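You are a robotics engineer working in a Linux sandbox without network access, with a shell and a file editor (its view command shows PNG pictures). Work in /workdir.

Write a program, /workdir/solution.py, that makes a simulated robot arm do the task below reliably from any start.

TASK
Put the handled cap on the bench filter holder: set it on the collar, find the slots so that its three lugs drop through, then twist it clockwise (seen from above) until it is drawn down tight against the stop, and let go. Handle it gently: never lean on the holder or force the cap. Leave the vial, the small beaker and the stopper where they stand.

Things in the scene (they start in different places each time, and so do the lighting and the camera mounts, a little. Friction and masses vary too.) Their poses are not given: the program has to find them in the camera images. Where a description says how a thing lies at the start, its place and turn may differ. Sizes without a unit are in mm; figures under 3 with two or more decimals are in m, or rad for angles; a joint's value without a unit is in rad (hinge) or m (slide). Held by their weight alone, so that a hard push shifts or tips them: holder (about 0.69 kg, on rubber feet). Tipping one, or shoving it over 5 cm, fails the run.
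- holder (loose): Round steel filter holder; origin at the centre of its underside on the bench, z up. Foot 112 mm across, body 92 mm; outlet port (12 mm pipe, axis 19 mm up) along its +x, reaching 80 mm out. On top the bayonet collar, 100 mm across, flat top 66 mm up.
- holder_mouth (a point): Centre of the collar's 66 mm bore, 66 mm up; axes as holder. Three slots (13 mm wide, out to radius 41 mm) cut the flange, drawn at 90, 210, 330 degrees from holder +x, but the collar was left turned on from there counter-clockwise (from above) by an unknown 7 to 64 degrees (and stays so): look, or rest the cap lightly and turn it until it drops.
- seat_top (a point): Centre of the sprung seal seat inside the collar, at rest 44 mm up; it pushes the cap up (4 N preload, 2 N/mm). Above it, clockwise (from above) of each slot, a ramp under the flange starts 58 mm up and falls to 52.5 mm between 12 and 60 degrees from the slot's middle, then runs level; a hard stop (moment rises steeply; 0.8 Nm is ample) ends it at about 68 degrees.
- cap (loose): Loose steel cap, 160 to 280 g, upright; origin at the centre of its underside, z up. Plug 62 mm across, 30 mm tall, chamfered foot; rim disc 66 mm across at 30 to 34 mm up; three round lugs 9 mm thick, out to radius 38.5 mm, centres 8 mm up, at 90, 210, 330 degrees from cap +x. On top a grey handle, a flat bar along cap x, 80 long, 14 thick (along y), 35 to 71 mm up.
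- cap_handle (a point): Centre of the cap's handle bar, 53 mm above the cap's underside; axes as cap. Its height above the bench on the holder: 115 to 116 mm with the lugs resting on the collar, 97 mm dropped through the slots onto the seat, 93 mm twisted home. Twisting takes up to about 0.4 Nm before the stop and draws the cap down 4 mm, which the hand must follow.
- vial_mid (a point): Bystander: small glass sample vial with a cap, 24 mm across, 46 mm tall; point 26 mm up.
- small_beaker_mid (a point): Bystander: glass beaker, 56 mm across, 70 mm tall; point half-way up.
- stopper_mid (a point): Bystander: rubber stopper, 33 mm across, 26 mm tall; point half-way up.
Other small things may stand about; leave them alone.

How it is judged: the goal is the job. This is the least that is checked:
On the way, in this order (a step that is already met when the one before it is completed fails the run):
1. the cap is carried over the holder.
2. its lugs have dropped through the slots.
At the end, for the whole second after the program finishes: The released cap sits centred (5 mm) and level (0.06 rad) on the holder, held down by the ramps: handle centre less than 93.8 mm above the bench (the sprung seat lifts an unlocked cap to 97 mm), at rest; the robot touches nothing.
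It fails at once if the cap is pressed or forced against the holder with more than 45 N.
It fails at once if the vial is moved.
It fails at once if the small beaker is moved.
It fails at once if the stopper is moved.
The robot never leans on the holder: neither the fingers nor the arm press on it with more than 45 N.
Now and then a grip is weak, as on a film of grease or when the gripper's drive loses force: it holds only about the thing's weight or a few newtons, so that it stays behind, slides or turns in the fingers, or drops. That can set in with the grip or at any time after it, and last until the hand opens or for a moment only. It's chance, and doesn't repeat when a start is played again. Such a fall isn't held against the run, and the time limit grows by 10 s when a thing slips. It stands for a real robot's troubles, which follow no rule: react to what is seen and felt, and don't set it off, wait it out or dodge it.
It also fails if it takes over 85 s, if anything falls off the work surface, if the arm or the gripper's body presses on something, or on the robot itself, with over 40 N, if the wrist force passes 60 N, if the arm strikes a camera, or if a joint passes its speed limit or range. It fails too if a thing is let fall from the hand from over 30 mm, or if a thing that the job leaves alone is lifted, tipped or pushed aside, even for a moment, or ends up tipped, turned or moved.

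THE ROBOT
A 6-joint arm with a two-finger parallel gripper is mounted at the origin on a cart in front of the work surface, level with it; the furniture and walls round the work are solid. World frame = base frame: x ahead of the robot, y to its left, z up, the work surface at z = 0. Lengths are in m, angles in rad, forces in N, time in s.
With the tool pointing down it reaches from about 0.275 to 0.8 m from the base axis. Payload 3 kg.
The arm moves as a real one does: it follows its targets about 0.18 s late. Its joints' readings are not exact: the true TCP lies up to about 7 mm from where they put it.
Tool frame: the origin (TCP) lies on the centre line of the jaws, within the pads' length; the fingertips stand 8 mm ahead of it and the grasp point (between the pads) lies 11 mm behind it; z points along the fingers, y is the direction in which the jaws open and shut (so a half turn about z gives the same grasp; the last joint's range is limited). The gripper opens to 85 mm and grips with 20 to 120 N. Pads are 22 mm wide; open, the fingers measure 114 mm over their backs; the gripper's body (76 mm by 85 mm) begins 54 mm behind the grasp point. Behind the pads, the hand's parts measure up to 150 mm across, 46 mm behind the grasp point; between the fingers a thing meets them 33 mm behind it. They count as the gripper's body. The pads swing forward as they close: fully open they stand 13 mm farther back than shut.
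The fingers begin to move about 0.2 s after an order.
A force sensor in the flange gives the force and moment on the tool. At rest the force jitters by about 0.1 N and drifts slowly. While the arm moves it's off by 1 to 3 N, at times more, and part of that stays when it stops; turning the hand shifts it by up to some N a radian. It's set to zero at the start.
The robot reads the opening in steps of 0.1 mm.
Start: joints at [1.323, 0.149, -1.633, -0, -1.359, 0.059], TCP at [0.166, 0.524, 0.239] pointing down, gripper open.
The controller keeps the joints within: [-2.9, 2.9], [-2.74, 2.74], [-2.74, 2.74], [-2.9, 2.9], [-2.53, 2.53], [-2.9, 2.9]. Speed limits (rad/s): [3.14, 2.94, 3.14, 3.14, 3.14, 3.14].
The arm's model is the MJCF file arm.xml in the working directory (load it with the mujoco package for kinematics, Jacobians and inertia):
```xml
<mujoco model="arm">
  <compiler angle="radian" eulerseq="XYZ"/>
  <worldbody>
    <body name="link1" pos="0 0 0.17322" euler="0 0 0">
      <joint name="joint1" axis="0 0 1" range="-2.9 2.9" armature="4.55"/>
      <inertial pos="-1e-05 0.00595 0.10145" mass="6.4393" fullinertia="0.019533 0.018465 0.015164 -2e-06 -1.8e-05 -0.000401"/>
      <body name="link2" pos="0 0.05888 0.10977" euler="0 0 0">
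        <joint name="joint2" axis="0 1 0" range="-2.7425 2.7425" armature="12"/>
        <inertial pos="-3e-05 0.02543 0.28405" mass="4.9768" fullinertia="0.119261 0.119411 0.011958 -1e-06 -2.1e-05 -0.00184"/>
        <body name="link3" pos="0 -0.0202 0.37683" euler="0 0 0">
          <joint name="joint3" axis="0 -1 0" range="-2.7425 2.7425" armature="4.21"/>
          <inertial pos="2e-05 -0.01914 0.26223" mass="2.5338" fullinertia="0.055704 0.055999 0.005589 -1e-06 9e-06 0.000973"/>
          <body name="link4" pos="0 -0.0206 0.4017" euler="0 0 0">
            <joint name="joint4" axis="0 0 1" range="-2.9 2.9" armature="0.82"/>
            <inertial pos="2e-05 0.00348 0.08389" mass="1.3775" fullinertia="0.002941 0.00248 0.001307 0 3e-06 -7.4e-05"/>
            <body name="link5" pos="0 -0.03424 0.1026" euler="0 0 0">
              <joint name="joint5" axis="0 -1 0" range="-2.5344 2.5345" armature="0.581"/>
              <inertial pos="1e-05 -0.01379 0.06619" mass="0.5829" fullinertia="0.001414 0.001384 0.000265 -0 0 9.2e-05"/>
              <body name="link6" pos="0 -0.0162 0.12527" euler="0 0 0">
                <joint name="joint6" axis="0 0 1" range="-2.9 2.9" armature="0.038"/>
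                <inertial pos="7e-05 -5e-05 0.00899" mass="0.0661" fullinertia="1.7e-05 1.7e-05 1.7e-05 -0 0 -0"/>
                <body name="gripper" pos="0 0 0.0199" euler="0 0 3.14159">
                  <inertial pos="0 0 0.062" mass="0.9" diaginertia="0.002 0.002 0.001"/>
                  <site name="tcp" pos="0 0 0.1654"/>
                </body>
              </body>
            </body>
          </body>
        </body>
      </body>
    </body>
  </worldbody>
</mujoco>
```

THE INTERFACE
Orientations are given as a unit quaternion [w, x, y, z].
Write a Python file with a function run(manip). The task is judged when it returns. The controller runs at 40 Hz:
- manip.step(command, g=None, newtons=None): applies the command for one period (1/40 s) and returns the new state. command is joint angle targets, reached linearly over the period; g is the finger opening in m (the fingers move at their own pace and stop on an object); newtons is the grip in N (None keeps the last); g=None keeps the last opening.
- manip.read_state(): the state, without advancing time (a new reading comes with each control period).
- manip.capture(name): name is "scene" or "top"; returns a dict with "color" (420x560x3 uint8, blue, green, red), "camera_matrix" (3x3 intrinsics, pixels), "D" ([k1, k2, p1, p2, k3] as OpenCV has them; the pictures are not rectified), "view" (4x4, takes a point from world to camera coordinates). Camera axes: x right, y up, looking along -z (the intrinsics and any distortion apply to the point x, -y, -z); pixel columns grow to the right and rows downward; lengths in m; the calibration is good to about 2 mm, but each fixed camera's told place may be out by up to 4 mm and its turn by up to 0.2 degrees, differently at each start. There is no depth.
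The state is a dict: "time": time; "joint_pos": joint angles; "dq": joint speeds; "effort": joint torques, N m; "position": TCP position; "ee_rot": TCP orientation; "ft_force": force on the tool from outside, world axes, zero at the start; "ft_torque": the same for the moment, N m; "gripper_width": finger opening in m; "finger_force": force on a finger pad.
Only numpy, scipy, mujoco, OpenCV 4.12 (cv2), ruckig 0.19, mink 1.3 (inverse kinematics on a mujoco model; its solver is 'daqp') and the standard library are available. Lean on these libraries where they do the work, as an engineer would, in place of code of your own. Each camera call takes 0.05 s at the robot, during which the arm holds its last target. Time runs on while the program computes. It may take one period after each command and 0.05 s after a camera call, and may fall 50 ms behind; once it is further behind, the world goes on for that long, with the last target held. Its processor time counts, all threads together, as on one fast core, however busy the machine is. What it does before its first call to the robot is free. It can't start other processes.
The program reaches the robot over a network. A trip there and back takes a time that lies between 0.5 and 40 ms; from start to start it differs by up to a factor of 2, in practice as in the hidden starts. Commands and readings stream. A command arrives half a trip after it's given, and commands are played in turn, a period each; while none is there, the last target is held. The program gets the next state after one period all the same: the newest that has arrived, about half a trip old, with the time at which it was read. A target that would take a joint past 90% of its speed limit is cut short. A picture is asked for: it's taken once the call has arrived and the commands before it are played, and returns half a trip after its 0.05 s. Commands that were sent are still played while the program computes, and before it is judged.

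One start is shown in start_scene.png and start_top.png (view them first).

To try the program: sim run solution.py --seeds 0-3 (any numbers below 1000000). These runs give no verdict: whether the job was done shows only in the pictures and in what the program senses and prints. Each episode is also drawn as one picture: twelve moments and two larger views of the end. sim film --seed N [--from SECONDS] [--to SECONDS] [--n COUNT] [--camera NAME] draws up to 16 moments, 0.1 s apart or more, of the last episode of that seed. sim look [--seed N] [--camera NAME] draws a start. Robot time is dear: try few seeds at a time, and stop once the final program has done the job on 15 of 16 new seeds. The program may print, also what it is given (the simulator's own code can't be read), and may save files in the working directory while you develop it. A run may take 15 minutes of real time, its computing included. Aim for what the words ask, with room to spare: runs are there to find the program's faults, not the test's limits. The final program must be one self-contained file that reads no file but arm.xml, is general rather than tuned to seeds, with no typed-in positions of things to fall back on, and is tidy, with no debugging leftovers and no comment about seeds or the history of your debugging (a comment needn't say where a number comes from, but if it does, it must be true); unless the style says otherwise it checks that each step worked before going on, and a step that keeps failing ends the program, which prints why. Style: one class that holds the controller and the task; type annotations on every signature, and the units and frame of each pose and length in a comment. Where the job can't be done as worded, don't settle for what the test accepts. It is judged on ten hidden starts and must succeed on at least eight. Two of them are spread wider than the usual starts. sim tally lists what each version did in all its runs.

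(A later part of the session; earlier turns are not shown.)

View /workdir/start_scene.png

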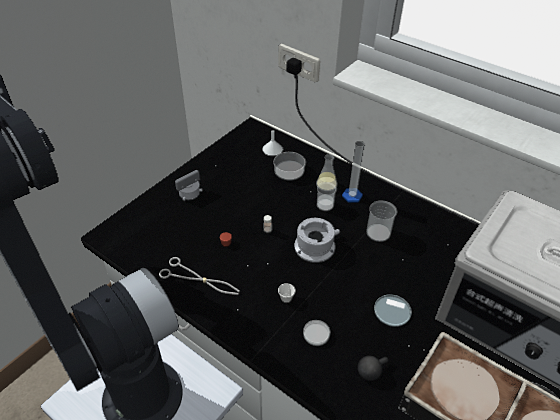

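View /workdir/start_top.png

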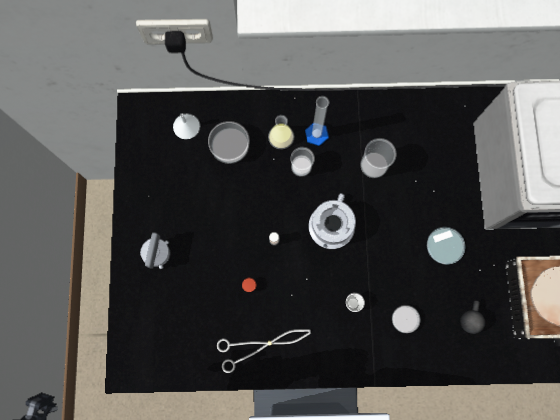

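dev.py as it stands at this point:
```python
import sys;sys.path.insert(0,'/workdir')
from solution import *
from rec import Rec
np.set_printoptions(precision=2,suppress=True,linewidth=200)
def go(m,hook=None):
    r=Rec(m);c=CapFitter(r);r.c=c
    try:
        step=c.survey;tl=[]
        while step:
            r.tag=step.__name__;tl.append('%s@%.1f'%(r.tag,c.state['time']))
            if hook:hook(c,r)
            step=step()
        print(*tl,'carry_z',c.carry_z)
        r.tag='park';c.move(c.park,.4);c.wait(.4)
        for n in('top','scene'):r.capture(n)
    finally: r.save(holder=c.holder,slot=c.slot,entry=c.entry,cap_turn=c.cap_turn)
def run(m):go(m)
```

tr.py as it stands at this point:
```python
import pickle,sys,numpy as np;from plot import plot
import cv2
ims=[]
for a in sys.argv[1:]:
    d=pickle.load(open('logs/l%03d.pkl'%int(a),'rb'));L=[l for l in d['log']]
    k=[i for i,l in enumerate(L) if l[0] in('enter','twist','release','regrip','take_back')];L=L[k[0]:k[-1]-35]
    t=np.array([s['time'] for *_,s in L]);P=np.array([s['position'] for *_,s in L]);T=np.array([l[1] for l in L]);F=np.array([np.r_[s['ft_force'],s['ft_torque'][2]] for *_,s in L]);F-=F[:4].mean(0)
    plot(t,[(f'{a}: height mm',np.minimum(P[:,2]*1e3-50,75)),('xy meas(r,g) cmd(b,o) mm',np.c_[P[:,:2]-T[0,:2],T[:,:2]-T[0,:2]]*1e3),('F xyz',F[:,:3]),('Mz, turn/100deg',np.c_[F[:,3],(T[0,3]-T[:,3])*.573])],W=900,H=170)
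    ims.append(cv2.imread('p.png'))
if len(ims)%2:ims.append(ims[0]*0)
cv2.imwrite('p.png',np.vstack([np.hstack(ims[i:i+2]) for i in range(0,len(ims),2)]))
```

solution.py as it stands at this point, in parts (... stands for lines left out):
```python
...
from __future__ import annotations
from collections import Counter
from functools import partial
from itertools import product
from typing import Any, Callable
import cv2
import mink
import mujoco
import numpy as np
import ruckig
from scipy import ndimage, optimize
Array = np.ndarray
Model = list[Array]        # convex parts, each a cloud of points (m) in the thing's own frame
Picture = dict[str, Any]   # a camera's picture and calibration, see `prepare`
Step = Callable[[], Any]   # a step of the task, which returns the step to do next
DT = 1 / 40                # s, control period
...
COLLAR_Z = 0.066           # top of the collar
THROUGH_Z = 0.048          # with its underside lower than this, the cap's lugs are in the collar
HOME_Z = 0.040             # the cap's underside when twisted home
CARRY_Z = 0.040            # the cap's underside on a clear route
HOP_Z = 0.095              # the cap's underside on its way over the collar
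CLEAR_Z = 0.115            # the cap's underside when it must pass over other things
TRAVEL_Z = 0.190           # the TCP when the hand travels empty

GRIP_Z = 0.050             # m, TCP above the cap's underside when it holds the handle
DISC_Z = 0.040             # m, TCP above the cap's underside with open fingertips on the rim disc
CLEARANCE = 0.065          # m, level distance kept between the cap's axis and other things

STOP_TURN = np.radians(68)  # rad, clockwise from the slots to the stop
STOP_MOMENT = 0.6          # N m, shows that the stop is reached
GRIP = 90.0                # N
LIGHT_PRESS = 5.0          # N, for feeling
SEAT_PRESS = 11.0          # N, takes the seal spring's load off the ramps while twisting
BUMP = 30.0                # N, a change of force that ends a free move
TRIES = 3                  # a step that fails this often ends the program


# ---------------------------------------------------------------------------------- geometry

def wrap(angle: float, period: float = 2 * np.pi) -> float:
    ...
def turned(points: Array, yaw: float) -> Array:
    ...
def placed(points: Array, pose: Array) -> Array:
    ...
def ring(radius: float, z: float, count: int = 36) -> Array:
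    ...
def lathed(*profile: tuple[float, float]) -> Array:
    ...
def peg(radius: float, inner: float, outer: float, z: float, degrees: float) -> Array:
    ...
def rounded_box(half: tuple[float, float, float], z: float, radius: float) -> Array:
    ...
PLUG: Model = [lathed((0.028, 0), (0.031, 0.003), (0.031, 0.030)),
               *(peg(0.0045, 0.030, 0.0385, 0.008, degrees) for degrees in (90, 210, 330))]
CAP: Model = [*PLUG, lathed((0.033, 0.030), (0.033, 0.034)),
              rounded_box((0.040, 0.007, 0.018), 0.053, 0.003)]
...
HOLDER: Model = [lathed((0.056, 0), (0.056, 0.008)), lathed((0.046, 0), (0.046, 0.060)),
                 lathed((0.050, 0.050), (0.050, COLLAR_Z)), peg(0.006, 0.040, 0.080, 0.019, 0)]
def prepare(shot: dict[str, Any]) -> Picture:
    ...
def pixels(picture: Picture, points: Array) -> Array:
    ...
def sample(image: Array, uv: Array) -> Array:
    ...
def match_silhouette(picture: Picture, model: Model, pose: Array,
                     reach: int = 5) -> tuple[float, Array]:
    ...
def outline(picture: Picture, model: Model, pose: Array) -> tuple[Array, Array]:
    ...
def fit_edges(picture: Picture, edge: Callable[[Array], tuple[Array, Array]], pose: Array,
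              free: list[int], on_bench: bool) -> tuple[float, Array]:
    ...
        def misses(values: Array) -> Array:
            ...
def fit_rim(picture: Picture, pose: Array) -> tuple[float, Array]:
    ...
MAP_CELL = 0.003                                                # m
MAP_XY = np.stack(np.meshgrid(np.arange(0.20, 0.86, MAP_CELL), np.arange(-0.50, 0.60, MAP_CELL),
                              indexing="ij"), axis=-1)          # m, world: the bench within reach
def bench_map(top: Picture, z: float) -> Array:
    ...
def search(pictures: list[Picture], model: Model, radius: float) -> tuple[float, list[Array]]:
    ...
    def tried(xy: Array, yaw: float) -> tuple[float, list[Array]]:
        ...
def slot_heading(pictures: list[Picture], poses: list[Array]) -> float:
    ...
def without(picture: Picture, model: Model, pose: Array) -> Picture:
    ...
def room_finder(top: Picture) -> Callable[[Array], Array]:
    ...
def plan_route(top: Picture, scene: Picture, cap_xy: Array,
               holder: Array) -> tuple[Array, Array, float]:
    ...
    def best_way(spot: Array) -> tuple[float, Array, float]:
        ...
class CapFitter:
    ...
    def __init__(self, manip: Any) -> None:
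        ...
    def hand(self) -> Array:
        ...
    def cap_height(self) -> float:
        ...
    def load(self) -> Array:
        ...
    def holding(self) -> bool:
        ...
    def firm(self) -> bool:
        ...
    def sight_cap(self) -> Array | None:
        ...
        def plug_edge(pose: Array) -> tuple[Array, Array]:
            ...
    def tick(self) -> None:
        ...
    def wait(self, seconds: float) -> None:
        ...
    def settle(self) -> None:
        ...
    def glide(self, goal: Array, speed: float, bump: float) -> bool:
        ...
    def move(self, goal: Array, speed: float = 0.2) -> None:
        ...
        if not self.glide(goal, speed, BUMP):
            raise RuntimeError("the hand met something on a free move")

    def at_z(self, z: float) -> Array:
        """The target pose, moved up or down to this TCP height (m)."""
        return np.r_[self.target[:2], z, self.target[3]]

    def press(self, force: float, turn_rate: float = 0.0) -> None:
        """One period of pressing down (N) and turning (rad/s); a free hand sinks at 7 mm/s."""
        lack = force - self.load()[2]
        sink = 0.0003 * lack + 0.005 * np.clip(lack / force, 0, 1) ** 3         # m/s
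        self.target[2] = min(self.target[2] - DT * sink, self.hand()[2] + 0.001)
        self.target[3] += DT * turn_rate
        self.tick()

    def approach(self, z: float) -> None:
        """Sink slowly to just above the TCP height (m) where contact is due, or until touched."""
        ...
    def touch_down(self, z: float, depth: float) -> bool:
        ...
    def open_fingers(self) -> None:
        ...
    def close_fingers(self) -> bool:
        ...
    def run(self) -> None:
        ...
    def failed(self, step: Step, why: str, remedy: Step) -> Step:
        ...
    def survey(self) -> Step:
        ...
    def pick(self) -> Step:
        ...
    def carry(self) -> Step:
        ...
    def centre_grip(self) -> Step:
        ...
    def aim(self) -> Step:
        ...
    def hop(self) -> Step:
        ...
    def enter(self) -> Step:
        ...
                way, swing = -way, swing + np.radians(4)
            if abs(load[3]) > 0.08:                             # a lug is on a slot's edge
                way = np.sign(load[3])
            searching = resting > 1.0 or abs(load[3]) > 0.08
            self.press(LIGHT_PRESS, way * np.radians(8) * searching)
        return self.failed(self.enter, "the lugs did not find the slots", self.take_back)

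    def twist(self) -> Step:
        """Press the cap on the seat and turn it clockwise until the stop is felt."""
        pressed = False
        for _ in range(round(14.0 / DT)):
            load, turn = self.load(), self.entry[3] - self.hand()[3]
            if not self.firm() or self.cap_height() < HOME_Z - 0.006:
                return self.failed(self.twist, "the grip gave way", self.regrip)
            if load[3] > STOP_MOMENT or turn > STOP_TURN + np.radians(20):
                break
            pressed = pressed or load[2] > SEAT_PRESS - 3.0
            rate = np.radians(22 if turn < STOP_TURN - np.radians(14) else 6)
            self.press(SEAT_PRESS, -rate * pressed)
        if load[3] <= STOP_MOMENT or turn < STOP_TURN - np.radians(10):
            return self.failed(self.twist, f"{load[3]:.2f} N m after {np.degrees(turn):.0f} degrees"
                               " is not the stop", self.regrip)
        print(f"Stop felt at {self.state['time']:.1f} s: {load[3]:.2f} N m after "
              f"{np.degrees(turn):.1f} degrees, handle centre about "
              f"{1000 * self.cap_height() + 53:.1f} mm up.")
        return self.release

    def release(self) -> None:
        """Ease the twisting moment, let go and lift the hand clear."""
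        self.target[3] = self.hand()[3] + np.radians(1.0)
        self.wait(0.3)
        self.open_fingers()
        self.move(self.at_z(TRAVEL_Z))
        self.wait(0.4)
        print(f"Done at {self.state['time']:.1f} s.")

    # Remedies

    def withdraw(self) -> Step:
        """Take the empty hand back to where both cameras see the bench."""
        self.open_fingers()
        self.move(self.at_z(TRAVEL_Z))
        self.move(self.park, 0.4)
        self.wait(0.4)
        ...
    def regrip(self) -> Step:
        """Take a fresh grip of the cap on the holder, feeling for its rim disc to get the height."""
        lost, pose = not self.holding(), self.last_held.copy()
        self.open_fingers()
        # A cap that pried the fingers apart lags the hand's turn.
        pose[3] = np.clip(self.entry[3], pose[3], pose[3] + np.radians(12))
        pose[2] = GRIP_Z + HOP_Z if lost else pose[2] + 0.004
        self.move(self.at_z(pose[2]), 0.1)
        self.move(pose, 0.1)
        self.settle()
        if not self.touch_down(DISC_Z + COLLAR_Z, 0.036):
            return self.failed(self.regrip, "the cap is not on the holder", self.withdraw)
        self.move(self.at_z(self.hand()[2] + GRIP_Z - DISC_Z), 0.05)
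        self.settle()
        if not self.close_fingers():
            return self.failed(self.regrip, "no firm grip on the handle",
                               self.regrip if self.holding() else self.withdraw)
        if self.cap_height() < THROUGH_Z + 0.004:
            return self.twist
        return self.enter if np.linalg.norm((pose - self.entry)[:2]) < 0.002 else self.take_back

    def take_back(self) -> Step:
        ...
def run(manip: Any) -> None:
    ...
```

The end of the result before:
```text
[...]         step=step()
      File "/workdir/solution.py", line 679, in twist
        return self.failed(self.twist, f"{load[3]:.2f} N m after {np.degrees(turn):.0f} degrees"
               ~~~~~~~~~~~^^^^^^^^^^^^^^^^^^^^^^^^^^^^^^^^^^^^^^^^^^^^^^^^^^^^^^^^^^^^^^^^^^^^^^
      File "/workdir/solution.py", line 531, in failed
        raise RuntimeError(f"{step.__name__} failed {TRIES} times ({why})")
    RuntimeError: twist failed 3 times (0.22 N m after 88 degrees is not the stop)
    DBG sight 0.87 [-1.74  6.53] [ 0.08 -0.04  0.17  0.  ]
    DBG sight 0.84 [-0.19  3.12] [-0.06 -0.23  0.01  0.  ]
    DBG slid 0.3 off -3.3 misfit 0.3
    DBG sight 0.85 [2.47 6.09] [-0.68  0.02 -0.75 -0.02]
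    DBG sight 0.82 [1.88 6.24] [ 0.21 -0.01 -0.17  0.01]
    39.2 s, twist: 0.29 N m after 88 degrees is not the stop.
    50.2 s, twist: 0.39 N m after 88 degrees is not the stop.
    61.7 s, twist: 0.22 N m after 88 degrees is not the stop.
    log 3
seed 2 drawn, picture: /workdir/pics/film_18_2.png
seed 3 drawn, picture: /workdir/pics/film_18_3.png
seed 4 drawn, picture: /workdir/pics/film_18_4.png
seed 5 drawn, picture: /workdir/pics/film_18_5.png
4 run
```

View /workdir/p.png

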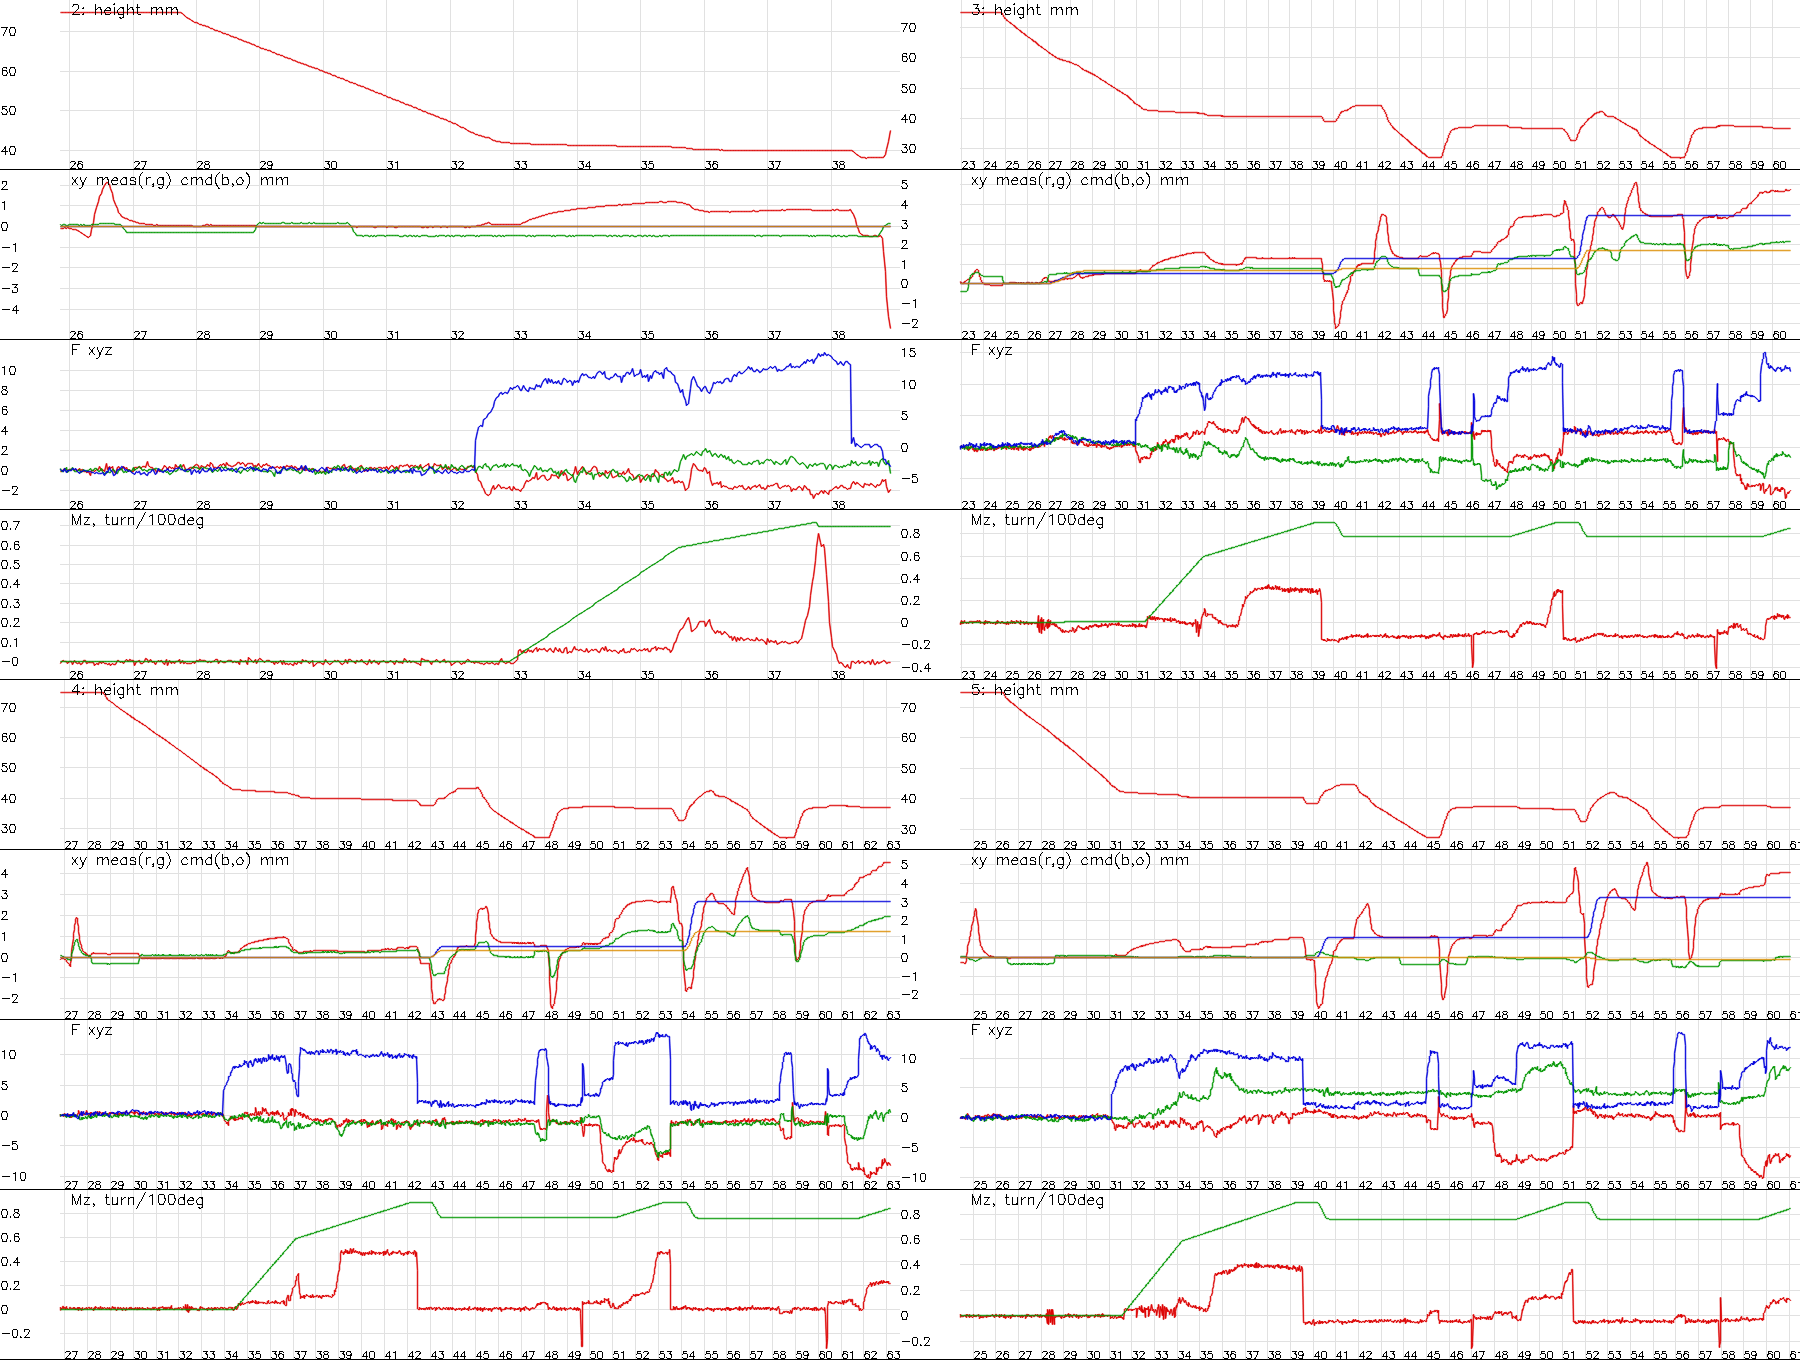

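```bash
cd /workdir; python - <<'E'
s=open('solution.py').read()
a=s.index('    def twist(self)');b=s.index('    def release(self)')
s=s[:a]+'''    def twist(self) -> Step:
        """Press the cap on the seat and turn it clockwise until the stop is felt.

        The holder's feet may slip before STOP_MOMENT is reached, so a clear and lasting rise of
        the moment where the stop is due counts too.
        """
        pressed = False
        moment, running = 0.0, np.inf                           # N m: smoothed, and before the stop
        free_turn = 0.0                                         # rad, last turn short of the stop
        for _ in range(round(14.0 / DT)):
            if not self.firm() or self.cap_height() < HOME_Z - 0.007:
                return self.failed(self.twist, "the grip gave way", self.regrip)
            load, turn = self.load(), self.entry[3] - self.hand()[3]
            moment += 0.4 * (load[3] - moment)
            near = turn > STOP_TURN - np.radians(14)
            if near:
                running = min(running, moment)
            if turn < STOP_TURN - np.radians(4) or moment < running + STOP_RISE:
                free_turn = turn
            at_stop = load[3] > STOP_MOMENT or turn > free_turn + np.radians(2.5)
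            if at_stop and turn > STOP_TURN - np.radians(8):
                print(f"Stop felt at {self.state['time']:.1f} s: {load[3]:.2f} N m after "
                      f"{np.degrees(turn):.1f} degrees, handle centre about "
                      f"{1000 * self.cap_height() + 53:.1f} mm up.")
                return self.release
            if at_stop or turn > STOP_TURN + np.radians(20):
                break
            pressed = pressed or load[2] > SEAT_PRESS - 2.5
            self.press(SEAT_PRESS, -np.radians(6 if near else 20) * pressed, gain=0.0006)
        return self.failed(self.twist, "the stop was not felt where it is due", self.regrip)

'''+s[b:]
s=s.replace('''STOP_MOMENT = 0.6          # N m, shows that the stop is reached
''','''STOP_MOMENT = 0.6          # N m, the most that is put on the stop
STOP_RISE = 0.13           # N m, the least rise of the moment that shows the stop
''').replace("SEAT_PRESS = 11.0","SEAT_PRESS = 13.0").replace("DISC_Z = 0.040 ","DISC_Z = 0.037 ")
s=s.replace('''    def press(self, force: float, turn_rate: float = 0.0) -> None:
        """One period of pressing down (N) and turning (rad/s); a free hand sinks at 7 mm/s."""
        lack = force - self.load()[2]
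        sink = 0.0003 * lack + 0.005 * np.clip(lack / force, 0, 1) ** 3         # m/s
''','''    def press(self, force: float, turn_rate: float = 0.0, gain: float = 0.0003) -> None:
        """One period of pressing down (N; gain in m/s per N) and turning (rad/s)."""
        lack = force - self.load()[2]
        sink = min(gain * lack + 0.005 * np.clip(lack / force, 0, 1) ** 3, 0.007)   # m/s
''')
s=s.replace('''        self.move(self.at_z(self.hand()[2] + GRIP_Z - DISC_Z), 0.05)
''','''        z = self.hand()[2] + GRIP_Z - DISC_Z
        self.move(self.at_z(z + 0.008), 0.1)
        self.move(self.at_z(z), 0.02)       # from above, to take up the joints' friction
''')
s=s.replace('''        pose[2] = GRIP_Z + HOP_Z if lost else pose[2] + 0.004
''','''        pose[:3] = [*pose[:2], GRIP_Z + HOP_Z] if lost else [*self.entry[:2], pose[2] + 0.004]
''')
open('solution.py','w').write(s)
E
wc -l solution.py; grep -c '^def \|^    def ' solution.py; grep '^def \|^    def ' solution.py | sort | uniq -d
cat > ev.py <<'E'
import pickle,sys
from solution import *
T=[]
for a in sys.argv[1:]:
    d=pickle.load(open('logs/l%03d.pkl'%int(a),'rb'))
    P0=[prepare(p) for _,_,p in d['pics'][:2]];P1=[prepare(p) for _,_,p in d['pics'][-2:]]
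    if d['pics'][-2][0]!='top':print(a,'no end');continue
    H=[]
    for P in(P0,P1):
        h=search(P,HOLDER,.053)[1][0];H.append(fit_edges(P[0],partial(outline,P[0],HOLDER),h,[0,1,3],True)[1])
    dh=H[1]-H[0]
    # handle: edge strength along both long sides in the top view
    h=fit_rim(P0[0],H[0])[1]+dh*[1,1,0,0];best=[]
    xs=np.linspace(-.03,.03,25)
    for y in np.radians(np.arange(0,180,.5)):
        g=np.array([[[x,v,.109] for x in xs] for v in np.arange(-.014,.0141,.001)])
        I=sample(P1[0]['grey'],pixels(P1[0],placed(g,np.r_[h[:3],y]))).mean(1);best.append((np.diff(I)**2).sum())
    y=np.argmax(best)*.5
    tw=(np.degrees(d['slot']+dh[3])-y-90-68+30)%60+38
    # handle height from the scene view
    hs=d['holder']+dh*[1,1,0,0];p=np.r_[hs[:2],.04,np.radians(y)]
    print(a,'holder moved',(dh[:2]*1e3).round(1),'turned %.1f'%np.degrees(dh[3]),'twist seen %.1f'%tw)
    for P,q in zip(P1,(h,hs)):
        u=pixels(P,q[:3]+[0,0,.06]);T.append(cv2.resize(cv2.getRectSubPix(P['grey'],(70,70),tuple(u)),None,fx=4,fy=4,interpolation=cv2.INTER_CUBIC))
while len(T)%6:T.append(T[0]*0)
cv2.imwrite('e.png',np.vstack([np.hstack(T[i:i+6]) for i in range(0,len(T),6)]).clip(0,255).astype(np.uint8))
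E
sim run dev.py --seeds 3-6 | grep -v 'DBG sight\|drawn'; python tr.py 6 7 8 9; python ev.py 1 2 6 7 8 9
```

View /workdir/p.png

View /workdir/e.png

```text
752 solution.py
55
seed 3: ran (45.83 s, 2.08 s of it while the program computed)
  peaks (forces smoothed over 0.04 s; joint_speed as a share of its limit): {'wrist_N': 16.5, 'joint_speed': 0.49}
  printed:
    DBG slid 0.3 off -1.9 misfit 0.1
    Stop felt at 40.0 s: 0.61 N m after 69.3 degrees, handle centre about 92.3 mm up.
    Done at 42.0 s.
    survey@0.0 pick@0.0 carry@8.0 centre_grip@12.9 aim@23.0 hop@24.3 enter@26.8 twist@33.5 release@40.0 carry_z 0.115
    log 8
seed 4: ran (42.68 s, 2.42 s of it while the program computed)
  peaks (forces smoothed over 0.04 s; joint_speed as a share of its limit): {'wrist_N': 12.21, 'joint_speed': 0.47}
  printed:
    DBG slid 0.8 off 3.1 misfit 0.2
    Stop felt at 36.5 s: 0.38 N m after 67.3 degrees, handle centre about 92.8 mm up.
    Done at 38.6 s.
    survey@0.0 pick@0.0 carry@7.9 centre_grip@10.9 aim@20.0 hop@21.3 enter@24.4 twist@30.6 release@36.5 carry_z 0.04
    log 6
seed 5: ran (43.08 s, 2.42 s of it while the program computed)
  peaks (forces smoothed over 0.04 s; joint_speed as a share of its limit): {'wrist_N': 12.66, 'joint_speed': 0.47}
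  printed:
    DBG slid 0.4 off -3.3 misfit 0.3
    Stop felt at 37.4 s: 0.43 N m after 71.0 degrees, handle centre about 93.3 mm up.
    Done at 39.5 s.
    survey@0.0 pick@0.0 carry@8.1 centre_grip@10.3 aim@19.4 hop@20.6 enter@23.0 twist@30.9 release@37.4 carry_z 0.04
    log 9
seed 6: ran (42.05 s, 2.42 s of it while the program computed)
  peaks (forces smoothed over 0.04 s; joint_speed as a share of its limit): {'wrist_N': 13.56, 'joint_speed': 0.47}
  printed:
    DBG slid 0.7 off -6.6 misfit 0.2
    Stop felt at 35.8 s: 0.62 N m after 67.4 degrees, handle centre about 92.5 mm up.
    Done at 37.9 s.
    survey@0.0 pick@0.0 carry@8.0 centre_grip@11.1 aim@19.9 hop@21.1 enter@23.6 twist@29.9 release@35.8 carry_z 0.04
    log 7
4 run
Traceback (most recent call last):
  File "/workdir/ev.py", line 19, in <module>
    tw=(np.degrees(d['slot']+dh[3])-y-90-68+30)%60+38
                   ~^^^^^^^^
KeyError: 'slot'
```

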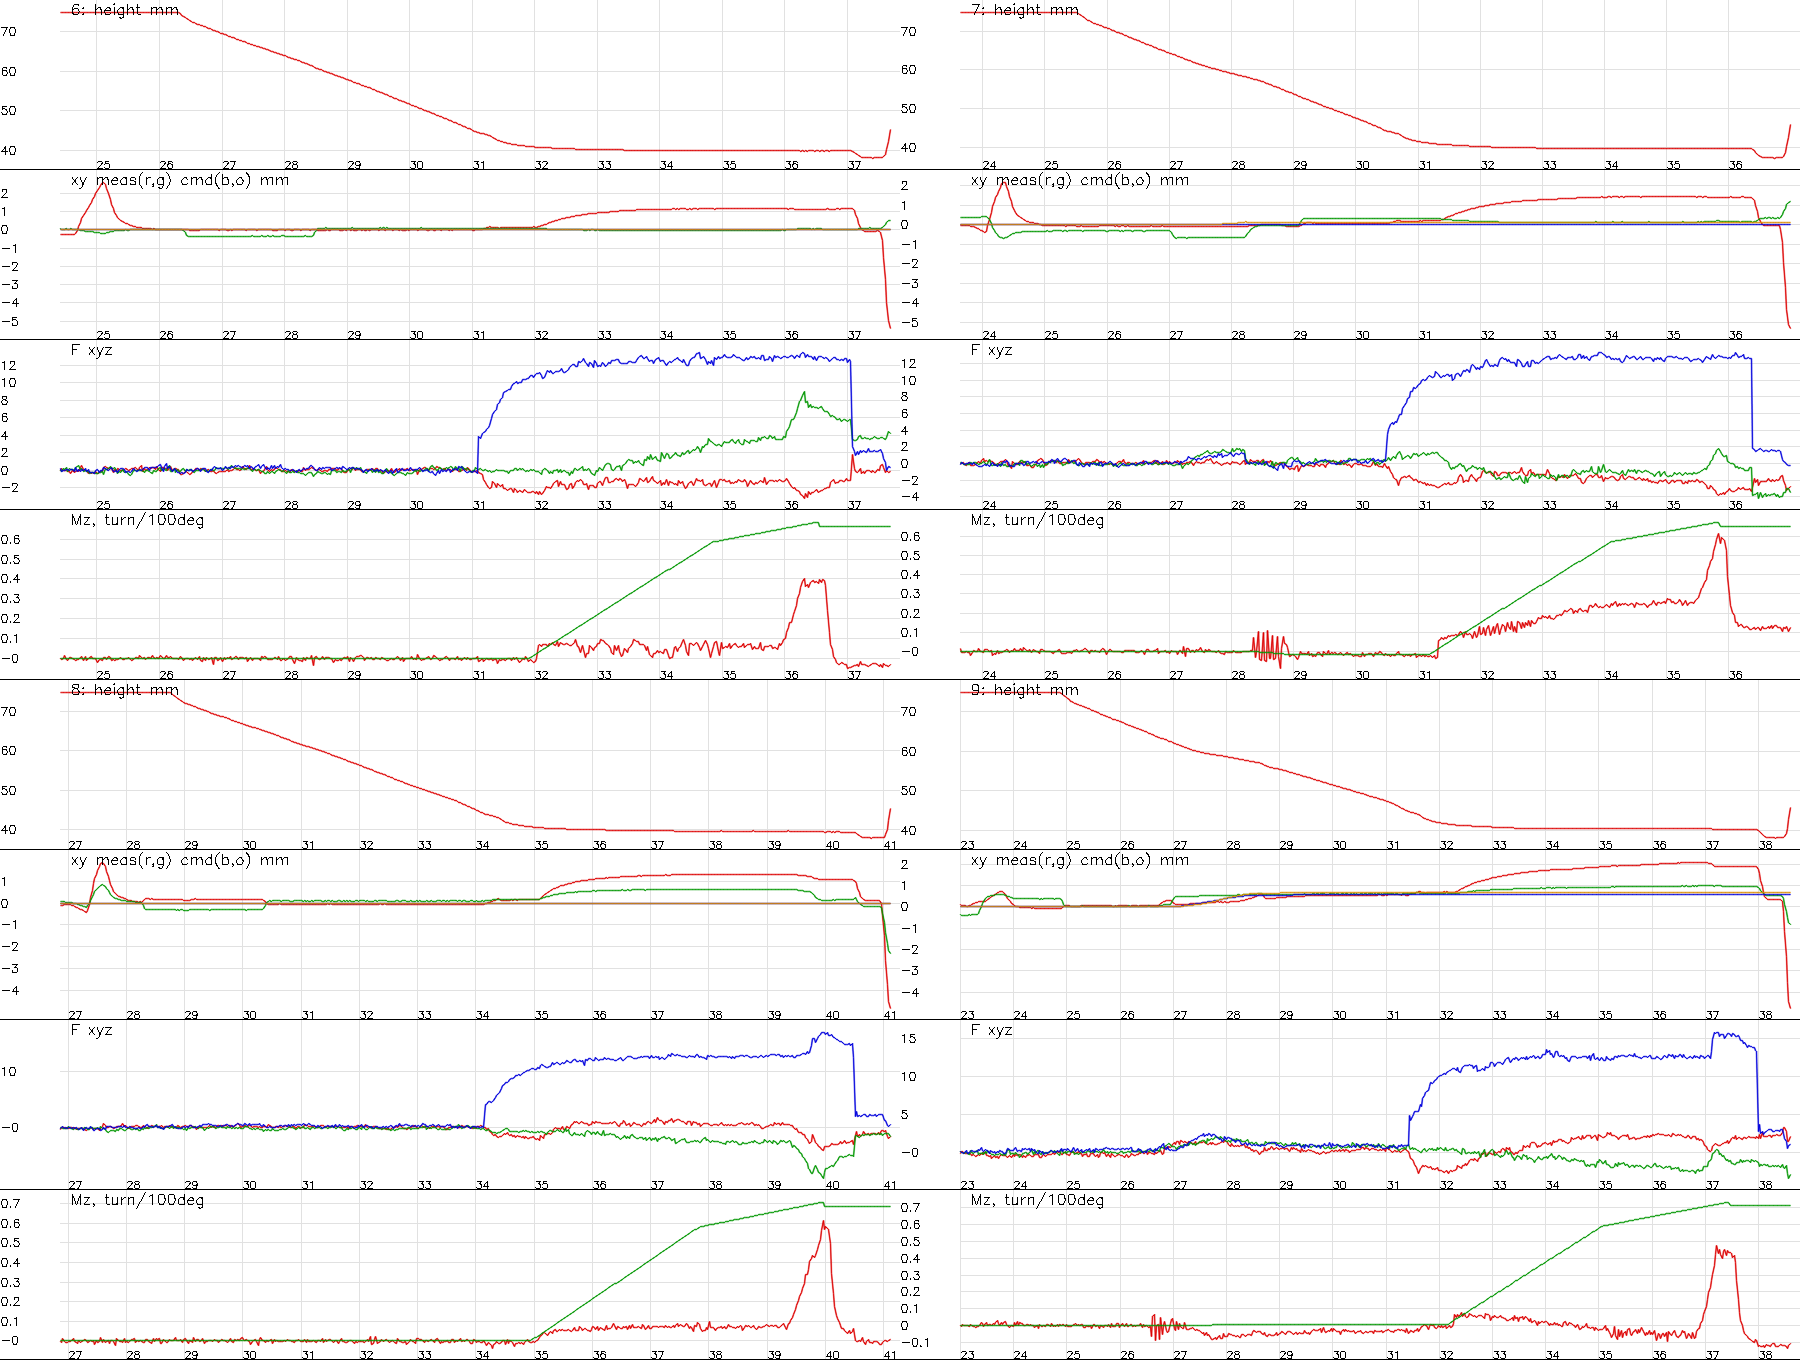

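```text
The path /workdir/e.png does not exist. Please provide a valid path.
```

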